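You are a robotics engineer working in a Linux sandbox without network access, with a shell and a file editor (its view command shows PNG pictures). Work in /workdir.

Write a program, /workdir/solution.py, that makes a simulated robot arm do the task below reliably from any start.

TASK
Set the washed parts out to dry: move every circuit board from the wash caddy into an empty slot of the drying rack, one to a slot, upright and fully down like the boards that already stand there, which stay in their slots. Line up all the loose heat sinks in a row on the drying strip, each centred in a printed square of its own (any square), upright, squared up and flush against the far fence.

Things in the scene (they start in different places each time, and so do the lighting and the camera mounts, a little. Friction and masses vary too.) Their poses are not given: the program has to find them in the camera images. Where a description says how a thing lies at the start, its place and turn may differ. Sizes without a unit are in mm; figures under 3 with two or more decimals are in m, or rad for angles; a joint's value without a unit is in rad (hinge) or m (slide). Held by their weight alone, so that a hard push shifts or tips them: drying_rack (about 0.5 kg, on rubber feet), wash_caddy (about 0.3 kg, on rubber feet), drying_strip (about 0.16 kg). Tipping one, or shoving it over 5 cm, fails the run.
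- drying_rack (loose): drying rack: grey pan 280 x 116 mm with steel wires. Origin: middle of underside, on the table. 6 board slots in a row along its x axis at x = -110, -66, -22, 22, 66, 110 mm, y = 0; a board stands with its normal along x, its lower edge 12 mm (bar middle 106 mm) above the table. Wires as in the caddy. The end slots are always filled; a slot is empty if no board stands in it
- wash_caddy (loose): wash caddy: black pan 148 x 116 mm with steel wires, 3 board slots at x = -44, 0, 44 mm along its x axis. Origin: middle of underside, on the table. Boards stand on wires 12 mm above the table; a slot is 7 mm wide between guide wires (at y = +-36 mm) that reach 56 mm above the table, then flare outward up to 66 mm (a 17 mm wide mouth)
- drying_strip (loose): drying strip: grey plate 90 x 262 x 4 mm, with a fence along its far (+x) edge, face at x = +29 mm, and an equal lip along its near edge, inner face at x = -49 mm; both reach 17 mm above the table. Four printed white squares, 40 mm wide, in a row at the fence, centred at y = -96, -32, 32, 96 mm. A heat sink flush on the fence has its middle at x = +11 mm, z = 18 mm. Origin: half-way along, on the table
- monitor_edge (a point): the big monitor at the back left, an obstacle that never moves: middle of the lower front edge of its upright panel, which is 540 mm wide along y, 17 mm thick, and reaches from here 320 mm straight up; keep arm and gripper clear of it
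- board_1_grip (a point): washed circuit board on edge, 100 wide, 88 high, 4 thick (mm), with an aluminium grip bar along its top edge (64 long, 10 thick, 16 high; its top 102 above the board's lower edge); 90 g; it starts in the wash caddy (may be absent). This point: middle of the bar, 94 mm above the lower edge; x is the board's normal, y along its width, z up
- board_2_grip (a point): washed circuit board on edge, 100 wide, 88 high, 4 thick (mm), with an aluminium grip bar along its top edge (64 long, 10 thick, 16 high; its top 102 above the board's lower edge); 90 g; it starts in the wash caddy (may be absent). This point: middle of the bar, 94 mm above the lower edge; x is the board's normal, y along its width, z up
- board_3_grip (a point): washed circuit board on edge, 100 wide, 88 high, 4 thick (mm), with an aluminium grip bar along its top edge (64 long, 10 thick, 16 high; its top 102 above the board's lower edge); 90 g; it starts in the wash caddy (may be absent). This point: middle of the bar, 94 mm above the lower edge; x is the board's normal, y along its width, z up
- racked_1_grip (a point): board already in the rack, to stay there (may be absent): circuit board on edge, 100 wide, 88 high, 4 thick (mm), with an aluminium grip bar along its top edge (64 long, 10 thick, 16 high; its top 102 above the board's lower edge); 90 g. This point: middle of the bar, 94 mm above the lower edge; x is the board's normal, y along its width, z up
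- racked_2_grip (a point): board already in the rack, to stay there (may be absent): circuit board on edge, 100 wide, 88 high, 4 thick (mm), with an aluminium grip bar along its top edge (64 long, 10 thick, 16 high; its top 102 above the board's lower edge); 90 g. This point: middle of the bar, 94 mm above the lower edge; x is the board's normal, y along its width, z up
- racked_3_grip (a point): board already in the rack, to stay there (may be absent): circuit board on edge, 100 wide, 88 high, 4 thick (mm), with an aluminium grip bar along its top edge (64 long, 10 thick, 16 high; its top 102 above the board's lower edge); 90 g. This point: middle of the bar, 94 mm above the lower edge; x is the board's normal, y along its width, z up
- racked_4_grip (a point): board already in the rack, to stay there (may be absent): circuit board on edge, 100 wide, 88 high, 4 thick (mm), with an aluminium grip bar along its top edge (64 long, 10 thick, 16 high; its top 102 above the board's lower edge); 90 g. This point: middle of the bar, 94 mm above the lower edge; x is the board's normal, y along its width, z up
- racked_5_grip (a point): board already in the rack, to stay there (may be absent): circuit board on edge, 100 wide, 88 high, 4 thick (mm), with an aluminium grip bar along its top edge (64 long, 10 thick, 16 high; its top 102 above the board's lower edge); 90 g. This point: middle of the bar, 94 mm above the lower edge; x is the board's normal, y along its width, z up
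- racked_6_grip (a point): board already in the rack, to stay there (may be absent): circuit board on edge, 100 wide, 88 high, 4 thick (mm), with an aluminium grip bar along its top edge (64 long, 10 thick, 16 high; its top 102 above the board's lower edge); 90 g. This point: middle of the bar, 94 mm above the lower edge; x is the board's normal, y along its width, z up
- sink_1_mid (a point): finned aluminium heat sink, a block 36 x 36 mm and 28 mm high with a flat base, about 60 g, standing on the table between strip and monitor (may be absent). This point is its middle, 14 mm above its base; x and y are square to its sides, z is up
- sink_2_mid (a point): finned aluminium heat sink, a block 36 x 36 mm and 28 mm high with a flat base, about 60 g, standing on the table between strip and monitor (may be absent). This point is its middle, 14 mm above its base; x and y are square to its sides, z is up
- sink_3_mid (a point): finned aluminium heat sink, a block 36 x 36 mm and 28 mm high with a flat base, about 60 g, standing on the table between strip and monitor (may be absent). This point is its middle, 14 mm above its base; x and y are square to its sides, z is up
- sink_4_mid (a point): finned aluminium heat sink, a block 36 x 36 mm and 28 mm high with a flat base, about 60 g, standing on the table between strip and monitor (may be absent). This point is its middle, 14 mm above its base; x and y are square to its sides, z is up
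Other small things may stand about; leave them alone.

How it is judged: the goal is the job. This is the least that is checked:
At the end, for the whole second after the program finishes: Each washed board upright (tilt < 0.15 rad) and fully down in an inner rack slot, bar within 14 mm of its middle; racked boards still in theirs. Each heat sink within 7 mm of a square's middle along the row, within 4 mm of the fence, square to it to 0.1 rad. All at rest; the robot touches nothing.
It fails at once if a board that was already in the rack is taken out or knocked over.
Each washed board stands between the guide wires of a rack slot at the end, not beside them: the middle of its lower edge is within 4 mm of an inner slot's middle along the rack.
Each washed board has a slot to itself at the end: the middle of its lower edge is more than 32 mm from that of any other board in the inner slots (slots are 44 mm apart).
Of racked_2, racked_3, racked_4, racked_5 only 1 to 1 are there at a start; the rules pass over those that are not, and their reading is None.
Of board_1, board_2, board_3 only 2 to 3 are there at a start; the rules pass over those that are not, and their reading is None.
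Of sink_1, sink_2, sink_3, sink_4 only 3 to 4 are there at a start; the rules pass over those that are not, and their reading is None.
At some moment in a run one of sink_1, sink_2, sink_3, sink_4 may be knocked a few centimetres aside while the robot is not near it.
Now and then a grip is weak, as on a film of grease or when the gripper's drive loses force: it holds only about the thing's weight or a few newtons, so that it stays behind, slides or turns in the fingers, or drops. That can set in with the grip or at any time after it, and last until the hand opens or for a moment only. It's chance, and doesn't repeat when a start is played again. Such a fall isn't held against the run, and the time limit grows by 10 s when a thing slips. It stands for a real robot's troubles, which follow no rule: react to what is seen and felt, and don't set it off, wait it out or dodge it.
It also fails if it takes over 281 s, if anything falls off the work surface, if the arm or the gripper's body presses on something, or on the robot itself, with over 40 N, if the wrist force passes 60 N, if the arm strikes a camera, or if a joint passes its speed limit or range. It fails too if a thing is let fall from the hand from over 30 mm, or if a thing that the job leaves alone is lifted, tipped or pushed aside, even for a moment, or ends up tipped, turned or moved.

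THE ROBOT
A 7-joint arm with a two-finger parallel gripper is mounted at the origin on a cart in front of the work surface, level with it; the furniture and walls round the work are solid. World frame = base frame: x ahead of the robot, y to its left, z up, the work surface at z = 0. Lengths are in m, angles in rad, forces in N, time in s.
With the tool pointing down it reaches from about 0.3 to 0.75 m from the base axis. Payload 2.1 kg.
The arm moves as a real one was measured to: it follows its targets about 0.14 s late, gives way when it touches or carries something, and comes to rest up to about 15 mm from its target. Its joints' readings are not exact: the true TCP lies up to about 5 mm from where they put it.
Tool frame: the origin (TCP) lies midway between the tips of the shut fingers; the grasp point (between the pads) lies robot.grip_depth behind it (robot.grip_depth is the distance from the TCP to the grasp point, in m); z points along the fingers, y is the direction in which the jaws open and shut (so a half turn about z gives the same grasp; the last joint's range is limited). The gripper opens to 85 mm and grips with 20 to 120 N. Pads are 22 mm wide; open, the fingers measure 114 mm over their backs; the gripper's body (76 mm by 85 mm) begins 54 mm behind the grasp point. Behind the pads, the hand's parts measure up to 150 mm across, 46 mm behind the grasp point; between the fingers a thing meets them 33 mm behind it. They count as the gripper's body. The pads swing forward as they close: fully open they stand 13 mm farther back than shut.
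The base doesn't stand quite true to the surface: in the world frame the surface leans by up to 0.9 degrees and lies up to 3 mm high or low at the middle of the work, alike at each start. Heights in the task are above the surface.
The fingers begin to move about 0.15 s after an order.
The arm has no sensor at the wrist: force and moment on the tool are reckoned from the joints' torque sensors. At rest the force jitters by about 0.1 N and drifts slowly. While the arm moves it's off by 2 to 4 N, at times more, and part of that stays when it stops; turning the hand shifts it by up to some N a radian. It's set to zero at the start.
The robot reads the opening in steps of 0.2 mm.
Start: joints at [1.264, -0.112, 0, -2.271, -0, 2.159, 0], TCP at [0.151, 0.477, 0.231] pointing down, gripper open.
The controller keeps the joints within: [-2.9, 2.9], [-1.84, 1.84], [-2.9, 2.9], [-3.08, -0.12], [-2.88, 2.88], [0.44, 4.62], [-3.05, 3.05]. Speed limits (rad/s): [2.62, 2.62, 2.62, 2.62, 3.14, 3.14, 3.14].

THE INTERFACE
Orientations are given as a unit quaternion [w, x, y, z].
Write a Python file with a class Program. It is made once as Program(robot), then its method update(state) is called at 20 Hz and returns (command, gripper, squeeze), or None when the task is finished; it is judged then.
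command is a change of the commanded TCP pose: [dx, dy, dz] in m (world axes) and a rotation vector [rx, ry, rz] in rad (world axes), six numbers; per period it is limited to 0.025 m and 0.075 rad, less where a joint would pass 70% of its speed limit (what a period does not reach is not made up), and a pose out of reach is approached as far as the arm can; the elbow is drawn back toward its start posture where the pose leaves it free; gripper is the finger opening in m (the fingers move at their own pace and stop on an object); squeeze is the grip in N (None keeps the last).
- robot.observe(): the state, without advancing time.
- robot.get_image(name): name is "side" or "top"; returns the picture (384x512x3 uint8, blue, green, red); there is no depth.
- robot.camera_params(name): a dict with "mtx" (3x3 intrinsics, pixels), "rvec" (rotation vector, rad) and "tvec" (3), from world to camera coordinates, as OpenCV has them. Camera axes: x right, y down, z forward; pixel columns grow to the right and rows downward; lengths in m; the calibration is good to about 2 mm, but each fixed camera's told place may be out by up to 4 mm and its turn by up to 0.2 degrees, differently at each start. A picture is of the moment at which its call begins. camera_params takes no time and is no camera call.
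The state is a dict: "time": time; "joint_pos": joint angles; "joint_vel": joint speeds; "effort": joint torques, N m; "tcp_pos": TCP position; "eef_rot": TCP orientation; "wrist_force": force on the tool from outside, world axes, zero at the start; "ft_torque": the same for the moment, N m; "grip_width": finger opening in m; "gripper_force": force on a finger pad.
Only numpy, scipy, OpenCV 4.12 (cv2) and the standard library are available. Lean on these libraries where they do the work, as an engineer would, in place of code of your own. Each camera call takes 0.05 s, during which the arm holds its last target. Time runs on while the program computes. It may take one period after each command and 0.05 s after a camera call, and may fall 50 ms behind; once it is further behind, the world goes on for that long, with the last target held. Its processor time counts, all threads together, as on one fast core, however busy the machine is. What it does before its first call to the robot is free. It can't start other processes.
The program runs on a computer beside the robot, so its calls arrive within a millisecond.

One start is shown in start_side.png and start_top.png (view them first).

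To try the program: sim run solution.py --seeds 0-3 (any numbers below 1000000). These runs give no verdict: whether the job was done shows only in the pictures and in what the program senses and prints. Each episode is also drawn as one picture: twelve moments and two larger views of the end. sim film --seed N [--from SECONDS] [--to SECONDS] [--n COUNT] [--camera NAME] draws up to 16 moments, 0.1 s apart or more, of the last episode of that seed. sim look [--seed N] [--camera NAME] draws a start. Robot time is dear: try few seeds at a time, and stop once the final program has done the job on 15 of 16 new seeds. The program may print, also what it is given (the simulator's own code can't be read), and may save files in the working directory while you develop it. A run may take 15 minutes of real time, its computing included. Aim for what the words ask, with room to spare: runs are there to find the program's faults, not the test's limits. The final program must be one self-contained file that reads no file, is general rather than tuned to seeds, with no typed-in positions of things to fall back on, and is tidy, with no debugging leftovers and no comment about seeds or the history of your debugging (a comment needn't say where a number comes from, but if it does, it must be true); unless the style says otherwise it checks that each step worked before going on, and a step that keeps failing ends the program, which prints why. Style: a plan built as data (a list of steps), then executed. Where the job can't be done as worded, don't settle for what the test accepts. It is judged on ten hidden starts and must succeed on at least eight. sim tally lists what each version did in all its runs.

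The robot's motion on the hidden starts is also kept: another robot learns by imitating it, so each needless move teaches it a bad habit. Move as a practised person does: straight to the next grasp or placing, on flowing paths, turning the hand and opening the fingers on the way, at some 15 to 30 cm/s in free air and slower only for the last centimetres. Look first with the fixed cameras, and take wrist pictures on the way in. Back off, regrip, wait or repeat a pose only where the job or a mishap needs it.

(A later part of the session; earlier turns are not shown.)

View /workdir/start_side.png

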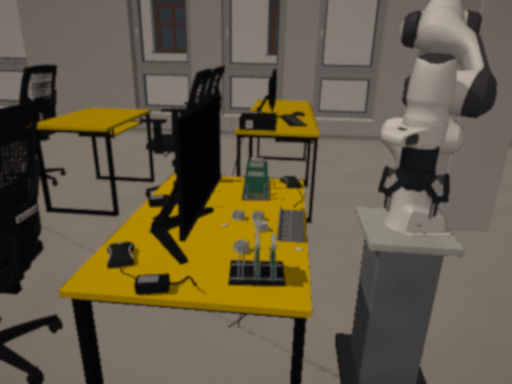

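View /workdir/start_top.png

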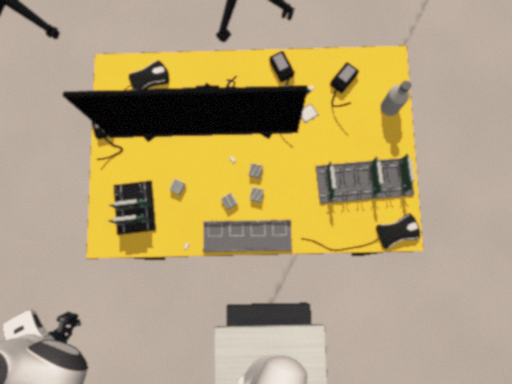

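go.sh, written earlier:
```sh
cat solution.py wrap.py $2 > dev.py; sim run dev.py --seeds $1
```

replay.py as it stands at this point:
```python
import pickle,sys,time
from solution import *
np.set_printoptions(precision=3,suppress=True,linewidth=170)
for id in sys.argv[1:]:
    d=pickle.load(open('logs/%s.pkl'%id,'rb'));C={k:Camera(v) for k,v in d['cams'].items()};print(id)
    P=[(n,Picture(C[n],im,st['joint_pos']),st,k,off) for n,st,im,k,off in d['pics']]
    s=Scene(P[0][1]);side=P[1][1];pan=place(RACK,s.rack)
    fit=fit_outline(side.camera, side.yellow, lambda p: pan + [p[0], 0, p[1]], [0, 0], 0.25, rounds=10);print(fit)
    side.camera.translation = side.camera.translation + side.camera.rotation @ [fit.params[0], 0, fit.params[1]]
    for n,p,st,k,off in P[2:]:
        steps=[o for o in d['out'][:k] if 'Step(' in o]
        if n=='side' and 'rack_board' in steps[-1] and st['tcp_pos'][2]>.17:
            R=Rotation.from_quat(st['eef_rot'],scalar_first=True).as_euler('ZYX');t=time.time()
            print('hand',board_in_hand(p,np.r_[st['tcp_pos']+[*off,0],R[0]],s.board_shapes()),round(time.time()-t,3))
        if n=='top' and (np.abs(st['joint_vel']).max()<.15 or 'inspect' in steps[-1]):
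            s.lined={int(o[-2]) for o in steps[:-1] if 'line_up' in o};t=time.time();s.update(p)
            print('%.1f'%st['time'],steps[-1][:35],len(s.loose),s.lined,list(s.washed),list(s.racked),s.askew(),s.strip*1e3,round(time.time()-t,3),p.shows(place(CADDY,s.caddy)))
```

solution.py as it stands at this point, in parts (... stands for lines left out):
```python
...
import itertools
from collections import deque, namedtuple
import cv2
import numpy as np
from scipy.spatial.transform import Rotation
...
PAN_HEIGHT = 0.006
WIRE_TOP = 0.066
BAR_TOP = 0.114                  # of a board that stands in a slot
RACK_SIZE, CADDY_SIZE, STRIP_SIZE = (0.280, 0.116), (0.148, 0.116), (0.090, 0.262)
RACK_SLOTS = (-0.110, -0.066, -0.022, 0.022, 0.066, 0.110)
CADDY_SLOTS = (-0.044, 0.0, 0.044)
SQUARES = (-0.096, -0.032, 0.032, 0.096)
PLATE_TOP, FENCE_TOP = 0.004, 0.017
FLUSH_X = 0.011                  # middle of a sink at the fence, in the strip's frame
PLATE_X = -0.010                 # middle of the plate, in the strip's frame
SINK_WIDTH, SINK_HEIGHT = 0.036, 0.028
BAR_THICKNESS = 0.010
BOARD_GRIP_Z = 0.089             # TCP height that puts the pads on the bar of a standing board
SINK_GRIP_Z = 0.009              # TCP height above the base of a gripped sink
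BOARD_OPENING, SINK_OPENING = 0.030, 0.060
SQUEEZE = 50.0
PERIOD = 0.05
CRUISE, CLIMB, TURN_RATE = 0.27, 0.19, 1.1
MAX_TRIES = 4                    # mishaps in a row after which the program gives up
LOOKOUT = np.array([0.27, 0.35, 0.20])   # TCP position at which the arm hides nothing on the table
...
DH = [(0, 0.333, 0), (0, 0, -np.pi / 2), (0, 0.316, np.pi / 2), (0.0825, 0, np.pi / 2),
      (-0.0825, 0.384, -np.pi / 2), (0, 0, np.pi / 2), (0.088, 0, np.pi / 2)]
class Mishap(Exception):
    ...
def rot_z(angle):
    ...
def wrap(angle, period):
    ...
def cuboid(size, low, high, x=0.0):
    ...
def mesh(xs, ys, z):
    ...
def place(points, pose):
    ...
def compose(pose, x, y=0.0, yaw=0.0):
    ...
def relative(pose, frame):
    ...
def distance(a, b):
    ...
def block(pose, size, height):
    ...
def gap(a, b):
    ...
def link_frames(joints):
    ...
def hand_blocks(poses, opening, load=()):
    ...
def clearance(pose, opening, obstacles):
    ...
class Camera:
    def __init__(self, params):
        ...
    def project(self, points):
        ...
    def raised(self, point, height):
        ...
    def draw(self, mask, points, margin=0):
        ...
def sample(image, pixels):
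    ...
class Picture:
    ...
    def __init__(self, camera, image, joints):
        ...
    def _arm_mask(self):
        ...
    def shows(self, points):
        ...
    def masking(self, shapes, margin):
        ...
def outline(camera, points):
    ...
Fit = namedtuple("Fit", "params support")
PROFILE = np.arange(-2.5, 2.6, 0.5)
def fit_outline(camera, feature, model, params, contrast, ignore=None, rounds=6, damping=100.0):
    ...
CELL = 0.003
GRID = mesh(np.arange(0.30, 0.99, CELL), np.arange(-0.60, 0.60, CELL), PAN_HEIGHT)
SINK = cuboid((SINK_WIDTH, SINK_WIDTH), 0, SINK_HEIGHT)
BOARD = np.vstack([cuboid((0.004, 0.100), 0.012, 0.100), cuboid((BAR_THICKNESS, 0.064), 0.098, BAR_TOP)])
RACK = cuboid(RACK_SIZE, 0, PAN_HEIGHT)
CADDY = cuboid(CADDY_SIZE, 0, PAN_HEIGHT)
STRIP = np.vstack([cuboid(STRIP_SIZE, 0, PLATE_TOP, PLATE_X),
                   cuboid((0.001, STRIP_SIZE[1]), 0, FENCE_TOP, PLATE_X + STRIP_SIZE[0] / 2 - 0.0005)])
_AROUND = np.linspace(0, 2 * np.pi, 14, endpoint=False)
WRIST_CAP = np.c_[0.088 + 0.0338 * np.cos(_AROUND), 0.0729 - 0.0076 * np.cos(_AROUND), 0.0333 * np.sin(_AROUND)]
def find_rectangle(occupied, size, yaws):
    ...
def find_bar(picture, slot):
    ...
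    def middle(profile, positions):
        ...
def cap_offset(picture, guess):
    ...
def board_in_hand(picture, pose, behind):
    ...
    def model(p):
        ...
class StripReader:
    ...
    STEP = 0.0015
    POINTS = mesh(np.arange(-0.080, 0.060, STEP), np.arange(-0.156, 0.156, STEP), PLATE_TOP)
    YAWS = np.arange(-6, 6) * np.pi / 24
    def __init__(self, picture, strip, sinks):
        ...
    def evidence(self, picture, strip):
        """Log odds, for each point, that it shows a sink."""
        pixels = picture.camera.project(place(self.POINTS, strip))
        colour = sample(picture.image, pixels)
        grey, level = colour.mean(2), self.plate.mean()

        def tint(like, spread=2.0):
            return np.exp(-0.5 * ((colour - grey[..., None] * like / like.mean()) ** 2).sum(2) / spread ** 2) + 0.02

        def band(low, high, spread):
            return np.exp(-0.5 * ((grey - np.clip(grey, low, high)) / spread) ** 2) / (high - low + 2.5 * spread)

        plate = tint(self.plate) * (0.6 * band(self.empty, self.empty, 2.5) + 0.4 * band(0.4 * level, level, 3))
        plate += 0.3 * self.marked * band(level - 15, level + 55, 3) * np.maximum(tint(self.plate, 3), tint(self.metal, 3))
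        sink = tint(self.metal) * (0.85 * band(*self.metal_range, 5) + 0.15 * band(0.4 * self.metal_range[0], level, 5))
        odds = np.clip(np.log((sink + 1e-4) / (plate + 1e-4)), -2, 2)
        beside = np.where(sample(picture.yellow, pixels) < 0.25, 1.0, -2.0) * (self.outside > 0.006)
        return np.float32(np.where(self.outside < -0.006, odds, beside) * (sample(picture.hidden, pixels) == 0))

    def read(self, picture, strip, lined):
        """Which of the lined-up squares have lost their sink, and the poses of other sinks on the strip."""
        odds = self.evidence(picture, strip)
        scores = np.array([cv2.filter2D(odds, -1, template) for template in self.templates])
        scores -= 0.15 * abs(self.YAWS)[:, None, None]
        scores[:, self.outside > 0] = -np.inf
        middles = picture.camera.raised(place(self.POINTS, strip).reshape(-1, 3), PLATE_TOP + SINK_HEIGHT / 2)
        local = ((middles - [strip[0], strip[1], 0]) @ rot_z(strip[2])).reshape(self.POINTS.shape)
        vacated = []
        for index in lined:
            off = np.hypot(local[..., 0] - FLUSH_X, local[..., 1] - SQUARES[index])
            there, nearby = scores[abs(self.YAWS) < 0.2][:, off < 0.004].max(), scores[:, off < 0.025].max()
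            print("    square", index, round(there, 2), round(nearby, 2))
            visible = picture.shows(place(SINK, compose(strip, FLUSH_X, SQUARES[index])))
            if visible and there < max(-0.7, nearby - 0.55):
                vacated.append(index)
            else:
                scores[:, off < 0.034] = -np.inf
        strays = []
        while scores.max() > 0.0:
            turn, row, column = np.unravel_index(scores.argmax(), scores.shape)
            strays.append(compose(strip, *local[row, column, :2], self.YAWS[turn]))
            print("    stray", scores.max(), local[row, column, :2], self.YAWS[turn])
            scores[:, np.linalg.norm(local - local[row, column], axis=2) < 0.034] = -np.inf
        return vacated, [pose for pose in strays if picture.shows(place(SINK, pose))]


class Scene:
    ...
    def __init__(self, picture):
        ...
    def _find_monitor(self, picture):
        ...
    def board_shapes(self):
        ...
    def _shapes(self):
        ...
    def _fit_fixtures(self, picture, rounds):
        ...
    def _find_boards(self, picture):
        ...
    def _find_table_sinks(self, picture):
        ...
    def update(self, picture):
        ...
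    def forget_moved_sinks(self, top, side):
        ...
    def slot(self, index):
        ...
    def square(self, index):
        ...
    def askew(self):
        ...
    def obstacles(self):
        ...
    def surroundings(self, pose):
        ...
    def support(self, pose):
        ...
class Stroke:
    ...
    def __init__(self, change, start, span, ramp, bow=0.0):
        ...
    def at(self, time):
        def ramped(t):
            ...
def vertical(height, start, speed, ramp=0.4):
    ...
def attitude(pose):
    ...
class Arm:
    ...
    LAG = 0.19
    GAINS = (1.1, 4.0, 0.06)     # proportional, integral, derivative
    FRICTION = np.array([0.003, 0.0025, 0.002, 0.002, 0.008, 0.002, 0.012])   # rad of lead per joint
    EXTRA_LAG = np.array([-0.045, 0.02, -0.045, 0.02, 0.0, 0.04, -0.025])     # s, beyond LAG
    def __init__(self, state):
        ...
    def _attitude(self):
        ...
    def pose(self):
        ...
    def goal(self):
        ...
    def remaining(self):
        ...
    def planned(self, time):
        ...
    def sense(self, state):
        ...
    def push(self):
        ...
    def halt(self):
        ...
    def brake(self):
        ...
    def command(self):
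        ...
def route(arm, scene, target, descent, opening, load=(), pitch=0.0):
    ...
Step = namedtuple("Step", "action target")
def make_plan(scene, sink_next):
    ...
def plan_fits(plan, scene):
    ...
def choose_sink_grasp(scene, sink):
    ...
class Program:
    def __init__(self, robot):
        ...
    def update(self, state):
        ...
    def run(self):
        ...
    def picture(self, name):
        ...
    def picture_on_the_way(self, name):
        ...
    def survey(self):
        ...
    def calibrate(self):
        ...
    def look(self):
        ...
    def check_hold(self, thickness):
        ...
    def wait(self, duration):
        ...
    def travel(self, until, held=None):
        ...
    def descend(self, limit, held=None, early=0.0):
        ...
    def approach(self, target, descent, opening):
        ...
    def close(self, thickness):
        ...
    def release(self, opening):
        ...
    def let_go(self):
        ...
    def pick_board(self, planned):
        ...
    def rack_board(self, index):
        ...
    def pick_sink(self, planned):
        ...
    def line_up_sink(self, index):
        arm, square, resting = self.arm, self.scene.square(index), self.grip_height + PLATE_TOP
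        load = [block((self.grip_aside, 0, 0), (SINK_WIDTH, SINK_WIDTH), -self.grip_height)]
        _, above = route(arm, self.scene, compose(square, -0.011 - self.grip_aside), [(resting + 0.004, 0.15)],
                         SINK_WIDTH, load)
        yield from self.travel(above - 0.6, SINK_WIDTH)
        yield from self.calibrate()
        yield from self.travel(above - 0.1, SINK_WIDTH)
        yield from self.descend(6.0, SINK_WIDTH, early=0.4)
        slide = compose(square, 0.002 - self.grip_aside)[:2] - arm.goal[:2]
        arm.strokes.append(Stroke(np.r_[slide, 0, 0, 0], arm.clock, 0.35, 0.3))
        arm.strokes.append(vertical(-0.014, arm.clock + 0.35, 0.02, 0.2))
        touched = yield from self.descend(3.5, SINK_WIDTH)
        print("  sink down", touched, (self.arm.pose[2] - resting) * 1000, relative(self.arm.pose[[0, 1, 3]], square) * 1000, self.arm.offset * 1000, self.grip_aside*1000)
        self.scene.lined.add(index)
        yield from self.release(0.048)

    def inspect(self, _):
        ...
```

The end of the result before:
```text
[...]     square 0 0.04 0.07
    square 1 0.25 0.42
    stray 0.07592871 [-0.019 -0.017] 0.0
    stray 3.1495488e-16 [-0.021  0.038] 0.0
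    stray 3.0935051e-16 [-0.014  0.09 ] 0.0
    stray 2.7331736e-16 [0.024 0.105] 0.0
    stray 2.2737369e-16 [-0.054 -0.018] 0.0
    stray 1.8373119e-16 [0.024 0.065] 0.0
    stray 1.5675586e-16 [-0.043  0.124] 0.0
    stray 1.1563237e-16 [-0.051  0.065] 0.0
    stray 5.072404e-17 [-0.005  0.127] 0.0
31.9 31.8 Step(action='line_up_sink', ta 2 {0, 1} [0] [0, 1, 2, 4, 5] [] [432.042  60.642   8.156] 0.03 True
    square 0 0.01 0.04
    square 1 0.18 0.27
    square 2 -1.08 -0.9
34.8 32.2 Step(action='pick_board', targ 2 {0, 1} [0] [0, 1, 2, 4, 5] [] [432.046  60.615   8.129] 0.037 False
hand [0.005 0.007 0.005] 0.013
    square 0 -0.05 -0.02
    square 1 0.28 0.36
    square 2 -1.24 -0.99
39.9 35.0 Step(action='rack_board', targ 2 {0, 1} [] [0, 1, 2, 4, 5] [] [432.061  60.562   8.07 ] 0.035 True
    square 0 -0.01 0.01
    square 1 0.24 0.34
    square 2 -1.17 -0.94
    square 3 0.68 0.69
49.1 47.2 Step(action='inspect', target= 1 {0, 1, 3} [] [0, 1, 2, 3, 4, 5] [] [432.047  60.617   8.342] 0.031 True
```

```bash
cd /workdir; python3 - <<'E'
s=open('solution.py').read()
a="""        grey, level = colour.mean(2), self.plate.mean()
"""
b="""        gains = (colour.mean(2) / self.empty)[(self.outside < -0.01) & ~self.marked]
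        colour /= np.median(np.r_[gains[abs(gains - 1) < 0.08], 1.0])       # the exposure drifts a little
        grey, level = colour.mean(2), self.plate.mean()
"""
assert a in s;s=s.replace(a,b).replace("scores.max() > 0.0:","scores.max() > 0.05:").replace("compose(square, 0.002 -","compose(square, 0.003 -")
open('solution.py','w').write(s)
E
cat >> replay.py <<'E'
    print({i:relative(b,s.slot(i))[:2]*1e3 for i,b in s.racked.items()},[o[-2] for o in d['out'] if "'rack_board" in o],[round(p.light) for n,p,*_ in P if n=='top'])
E
python3 replay.py 65861 57962 98358 89029 | grep -v "Step("
```

```text
65861
Fit(params=array([-0.003, -0.007]), support=0.4852941176470588)
    square 0 1.54 1.54
hand [ 0.003  0.007 -0.005] 0.015
    square 0 1.54 1.54
    square 0 1.56 1.56
    square 1 1.53 1.53
hand [-0.003  0.01  -0.031] 0.014
    square 0 1.55 1.55
    square 1 1.51 1.51
    square 0 1.57 1.57
    square 1 1.5 1.5
    square 2 1.53 1.53
    square 3 1.53 1.53
{0: array([-0.162, -2.54 ]), 1: array([-6.041,  3.148]), 2: array([-0.688, -2.526]), 3: array([-6.097,  0.902]), 5: array([-0.587,  2.602])} ['1', '3'] [218, 222, 221, 221, 221, 220, 217, 220, 221, 219, 220, 221, 218, 222, 222, 224, 222, 220]
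57962
Fit(params=array([0.   , 0.004]), support=0.676923076923077)
hand [ 0.001  0.009 -0.012] 0.013
    square 0 1.06 1.06
hand [-0.     0.008 -0.022] 0.013
    square 0 0.76 0.76
    square 0 1.0 1.01
    square 1 0.25 0.26
hand [ 0.004  0.008 -0.013] 0.013
    square 0 0.25 0.26
    square 1 1.31 1.31
    stray 0.15752344 [-0.023 -0.104] 0.0
    square 0 1.03 1.07
    square 1 0.18 0.18
    square 2 -1.5 -1.17
    stray 0.73593205 [-0.026  0.092] 0.0
{0: array([-0.856,  2.479]), 1: array([-1.195, -0.73 ]), 2: array([0.465, 0.949]), 3: array([-6.777,  0.829]), 4: array([-7.196,  2.354]), 5: array([-2.361,  0.874])} ['2', '3', '4'] [216, 218, 218, 218, 218, 218, 217, 216, 217, 218, 218, 218, 218, 217, 218, 219, 218, 216, 218, 218]
98358
Fit(params=array([ 0.003, -0.009]), support=0.5072463768115942)
    square 0 0.67 0.67
hand [-0.003  0.006 -0.028] 0.015
    square 0 0.64 0.64
    square 0 0.7 0.7
    square 1 0.93 0.95
hand [-0.007  0.007 -0.012] 0.013
    square 0 0.64 0.65
    square 1 0.92 0.94
    square 0 0.66 0.66
    square 1 0.93 0.95
    square 2 0.71 0.78
    square 3 0.8 0.86
{0: array([-0.424,  2.111]), 1: array([-5.879,  1.522]), 2: array([-0.648,  0.357]), 3: array([-6.1  ,  2.798]), 5: array([-0.722,  3.447])} ['1', '3'] [220, 228, 226, 226, 227, 223, 224, 228, 226, 226, 226, 225, 226, 228, 228, 228, 227, 223]
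89029
Fit(params=array([-0.002,  0.005]), support=0.6875)
    square 0 0.33 0.34
hand [0.005 0.007 0.026] 0.014
    square 0 0.32 0.33
    square 0 0.09 0.12
    square 1 0.36 0.42
hand [-0.005  0.006 -0.008] 0.014
    square 0 0.11 0.12
    square 1 0.34 0.39
    square 0 0.06 0.08
    square 1 0.26 0.43
    stray 0.08170073 [-0.019 -0.017] 0.0
    square 0 0.08 0.1
    square 1 0.3 0.35
    square 2 -1.27 -0.97
hand [0.005 0.007 0.005] 0.014
    square 0 0.01 0.04
    square 1 0.35 0.41
    square 2 -1.3 -0.99
    square 0 0.08 0.09
    square 1 0.32 0.36
    square 2 -1.25 -0.96
    square 3 0.7 0.72
{0: array([-1.139,  0.579]), 1: array([-0.869,  6.432]), 2: array([-1.073,  5.877]), 3: array([-7.514,  8.834]), 4: array([-2.88 ,  4.049]), 5: array([-3.085,  6.652])} ['1', '2', '3'] [214, 216, 216, 217, 217, 218, 217, 216, 216, 217, 217, 218, 217, 218, 217, 218, 218, 218, 216, 218, 218, 217]
```

```bash
cd /workdir; cat > probe.py <<'E'

_P2=Program
class Program(_P2):
    def run(s):
        s.survey();p=make_plan(s.scene,False)
        for st in [x for x in p if 'board' in x.action][:2]: yield from getattr(s,st.action)(st.target)
    def release(s,o):
        a=s.arm;slot=s.scene.slot([i for i in s.scene.racked if i not in s.scene.residents][0]);u=rot_z(slot[2])[:2,0]
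        a.strokes.append(vertical(.012,a.clock,.04));yield from s.wait(1)
        f0=a.state['wrist_force'][:2]@u
        for d in(.005,-.010,.005):
            a.strokes.append(Stroke(np.r_[u*d,0,0,0],a.clock,abs(d)/.006,.2));o=[]
            while a.remaining>0:
                o.append((relative(a.pose[[0,1,3]],slot)[0]*1e3,a.state['wrist_force'][:2]@u-f0));yield
            print(np.round(np.array(o)[1::2].T,1))
        a.strokes.append(vertical(-.012,a.clock,.04));yield from s.wait(1);s.opening=.03;yield from s.wait(.5)
E
sh go.sh 4-7 probe.py
```

```text
seed 4: ran (16.23 s, 0.08 s of it while the program computed)
  peaks (forces smoothed over 0.04 s; joint_speed as a share of its limit): {'wrist_N': 6.65, 'joint_speed': 0.26}
  printed:
    log 13523
      side Fit(params=array([ 0.008, -0.003]), support=0.6029411764705882)
      in hand [ -7.135   6.439 -22.399]
      board down True 0.6395650616809745 [   -0.122    -0.868 -1572.402] [-3.537 -0.917]
    [[-0.1 -0.1 -0.1  0.1  0.2  0.3  0.5  0.7  0.8  1.3  2.3  3.2]
     [ 0.1 -0.3 -0.3 -0.7 -1.3 -1.7 -2.2 -3.  -3.3 -3.6 -3.9 -3.7]]
    [[ 3.2  3.2  3.2  3.2  3.1  3.   2.9  2.8  2.6  2.4  2.2  2.   1.5  0.6 -0.4 -0.7 -0.8 -1.  -1.2 -1.3 -1.4]
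     [-3.3 -3.3 -3.7 -3.4 -3.  -2.7 -2.2 -1.9 -0.8 -0.4  0.3  0.8  1.2  1.8  2.1  2.5  3.   3.5  4.1  4.4  4.8]]
    [[-1.5 -1.6 -1.8 -2.3 -2.3 -2.3 -2.2 -2.1 -2.  -1.8 -1.7 -1.7]
     [ 5.5  5.8  5.6  5.7  5.6  5.3  4.9  4.6  4.3  3.7  3.5  3.4]]
seed 5: ran (16.18 s, 0.08 s of it while the program computed)
  peaks (forces smoothed over 0.04 s; joint_speed as a share of its limit): {'wrist_N': 6.7, 'joint_speed': 0.26}
  printed:
    log 79913
      side Fit(params=array([0.003, 0.001]), support=0.5846153846153846)
      in hand [ 2.764  8.371 -2.55 ]
      board down True 0.36506139567159257 [   -0.668    -0.73  -1571.909] [-0.189 -1.951]
    [[-0.8 -0.7 -0.7 -0.6 -0.4 -0.3 -0.2  0.5  1.5  2.3  2.9  3. ]
     [-0.1 -0.4 -0.6 -0.5 -1.3 -1.6 -1.8 -2.4 -2.1 -2.1 -2.  -2.2]]
    [[ 3.   3.   3.1  3.   2.9  2.8  2.7  2.6  2.4  2.2  2.   1.4  0.4 -0.5 -0.9 -1.  -1.1 -1.3 -1.4 -1.6 -1.8]
     [-2.3 -2.3 -2.5 -1.9 -1.4 -1.1 -0.4 -0.2  0.2  1.1  1.4  1.6  1.7  2.1  2.5  3.1  3.5  4.   4.6  5.2  5.3]]
    [[-2.6 -3.2 -3.7 -3.6 -3.5 -3.5 -3.4 -3.2 -3.1 -3.  -2.7 -2.3]
     [ 4.9  4.6  4.7  4.6  3.9  3.3  3.2  2.7  2.4  1.8  1.1  0.7]]
seed 6: ran (16.43 s, 0.08 s of it while the program computed)
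  peaks (forces smoothed over 0.04 s; joint_speed as a share of its limit): {'wrist_N': 5.95, 'joint_speed': 0.29}
  printed:
    log 49724
      side Fit(params=array([-0.003, -0.001]), support=0.5074626865671642)
      in hand [ -4.493   7.365 -10.538]
      board down True 0.3821403786807148 [   -0.83     -0.482 -1571.819] [ 2.396 -3.351]
    [[-1.  -1.  -1.  -0.8 -0.6 -0.5 -0.4 -0.2  0.   0.8  1.7  2.2]
     [-0.  -0.3 -0.8 -1.8 -2.3 -2.7 -3.  -3.7 -4.  -3.5 -2.8 -2.9]]
    [[ 2.2  2.4  3.1  3.3  3.2  3.   2.9  2.7  2.5  2.3  2.1  1.6  0.7 -0.2 -0.7 -0.8 -0.9 -1.1 -1.3 -1.4 -1.5]
     [-3.3 -3.4 -3.1 -2.7 -2.2 -1.9 -1.5 -0.9 -0.7 -0.   0.4  0.6  0.8  0.7  1.5  1.6  1.8  3.   3.1  3.5  3.6]]
    [[-1.6 -1.8 -2.7 -3.3 -3.2 -3.1 -3.  -2.9 -2.8 -2.7 -2.5 -2.5]
     [ 3.7  3.4  3.   2.9  2.8  2.7  2.5  2.   1.4  0.7  0.4  0.1]]
seed 7: ran (16.48 s, 0.08 s of it while the program computed)
  peaks (forces smoothed over 0.04 s; joint_speed as a share of its limit): {'wrist_N': 6.73, 'joint_speed': 0.26}
  printed:
    log 54154
      side Fit(params=array([-0.001,  0.001]), support=0.5)
      in hand [-5.429  5.342 16.565]
      board down True 0.21485144569295678 [   -0.596    -0.689 -1571.761] [ 1.463 -2.409]
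    [[-0.7 -0.7 -0.7 -0.6 -0.2  0.4  1.   1.7  2.3  2.8  3.3  3.6]
     [-0.1 -0.2 -0.6 -1.1 -0.8 -0.7 -1.3 -1.5 -1.7 -1.5 -1.1 -1.1]]
    [[ 3.6  3.6  3.6  3.5  3.4  3.3  3.1  2.9  2.7  2.5  2.1  1.3  0.3 -0.3 -0.4 -0.5 -0.7 -0.8 -1.  -1.4 -2.5]
     [-1.4 -1.  -0.9 -0.5 -0.3  0.2  0.9  1.5  1.7  2.2  2.2  2.2  1.8  2.3  2.6  3.1  3.6  4.   4.4  4.7  4.4]]
    [[-3.2 -3.3 -3.5 -3.4 -3.3 -3.3 -3.2 -3.1 -2.9 -2.8 -2.6 -2.4]
     [ 4.5  4.7  5.2  5.1  4.8  4.5  4.3  3.6  3.1  2.5  2.   1.7]]
seed 4 drawn, picture: /workdir/pics/film_20_4.png
seed 5 drawn, picture: /workdir/pics/film_20_5.png
seed 6 drawn, picture: /workdir/pics/film_20_6.png
seed 7 drawn, picture: /workdir/pics/film_20_7.png
4 run
```

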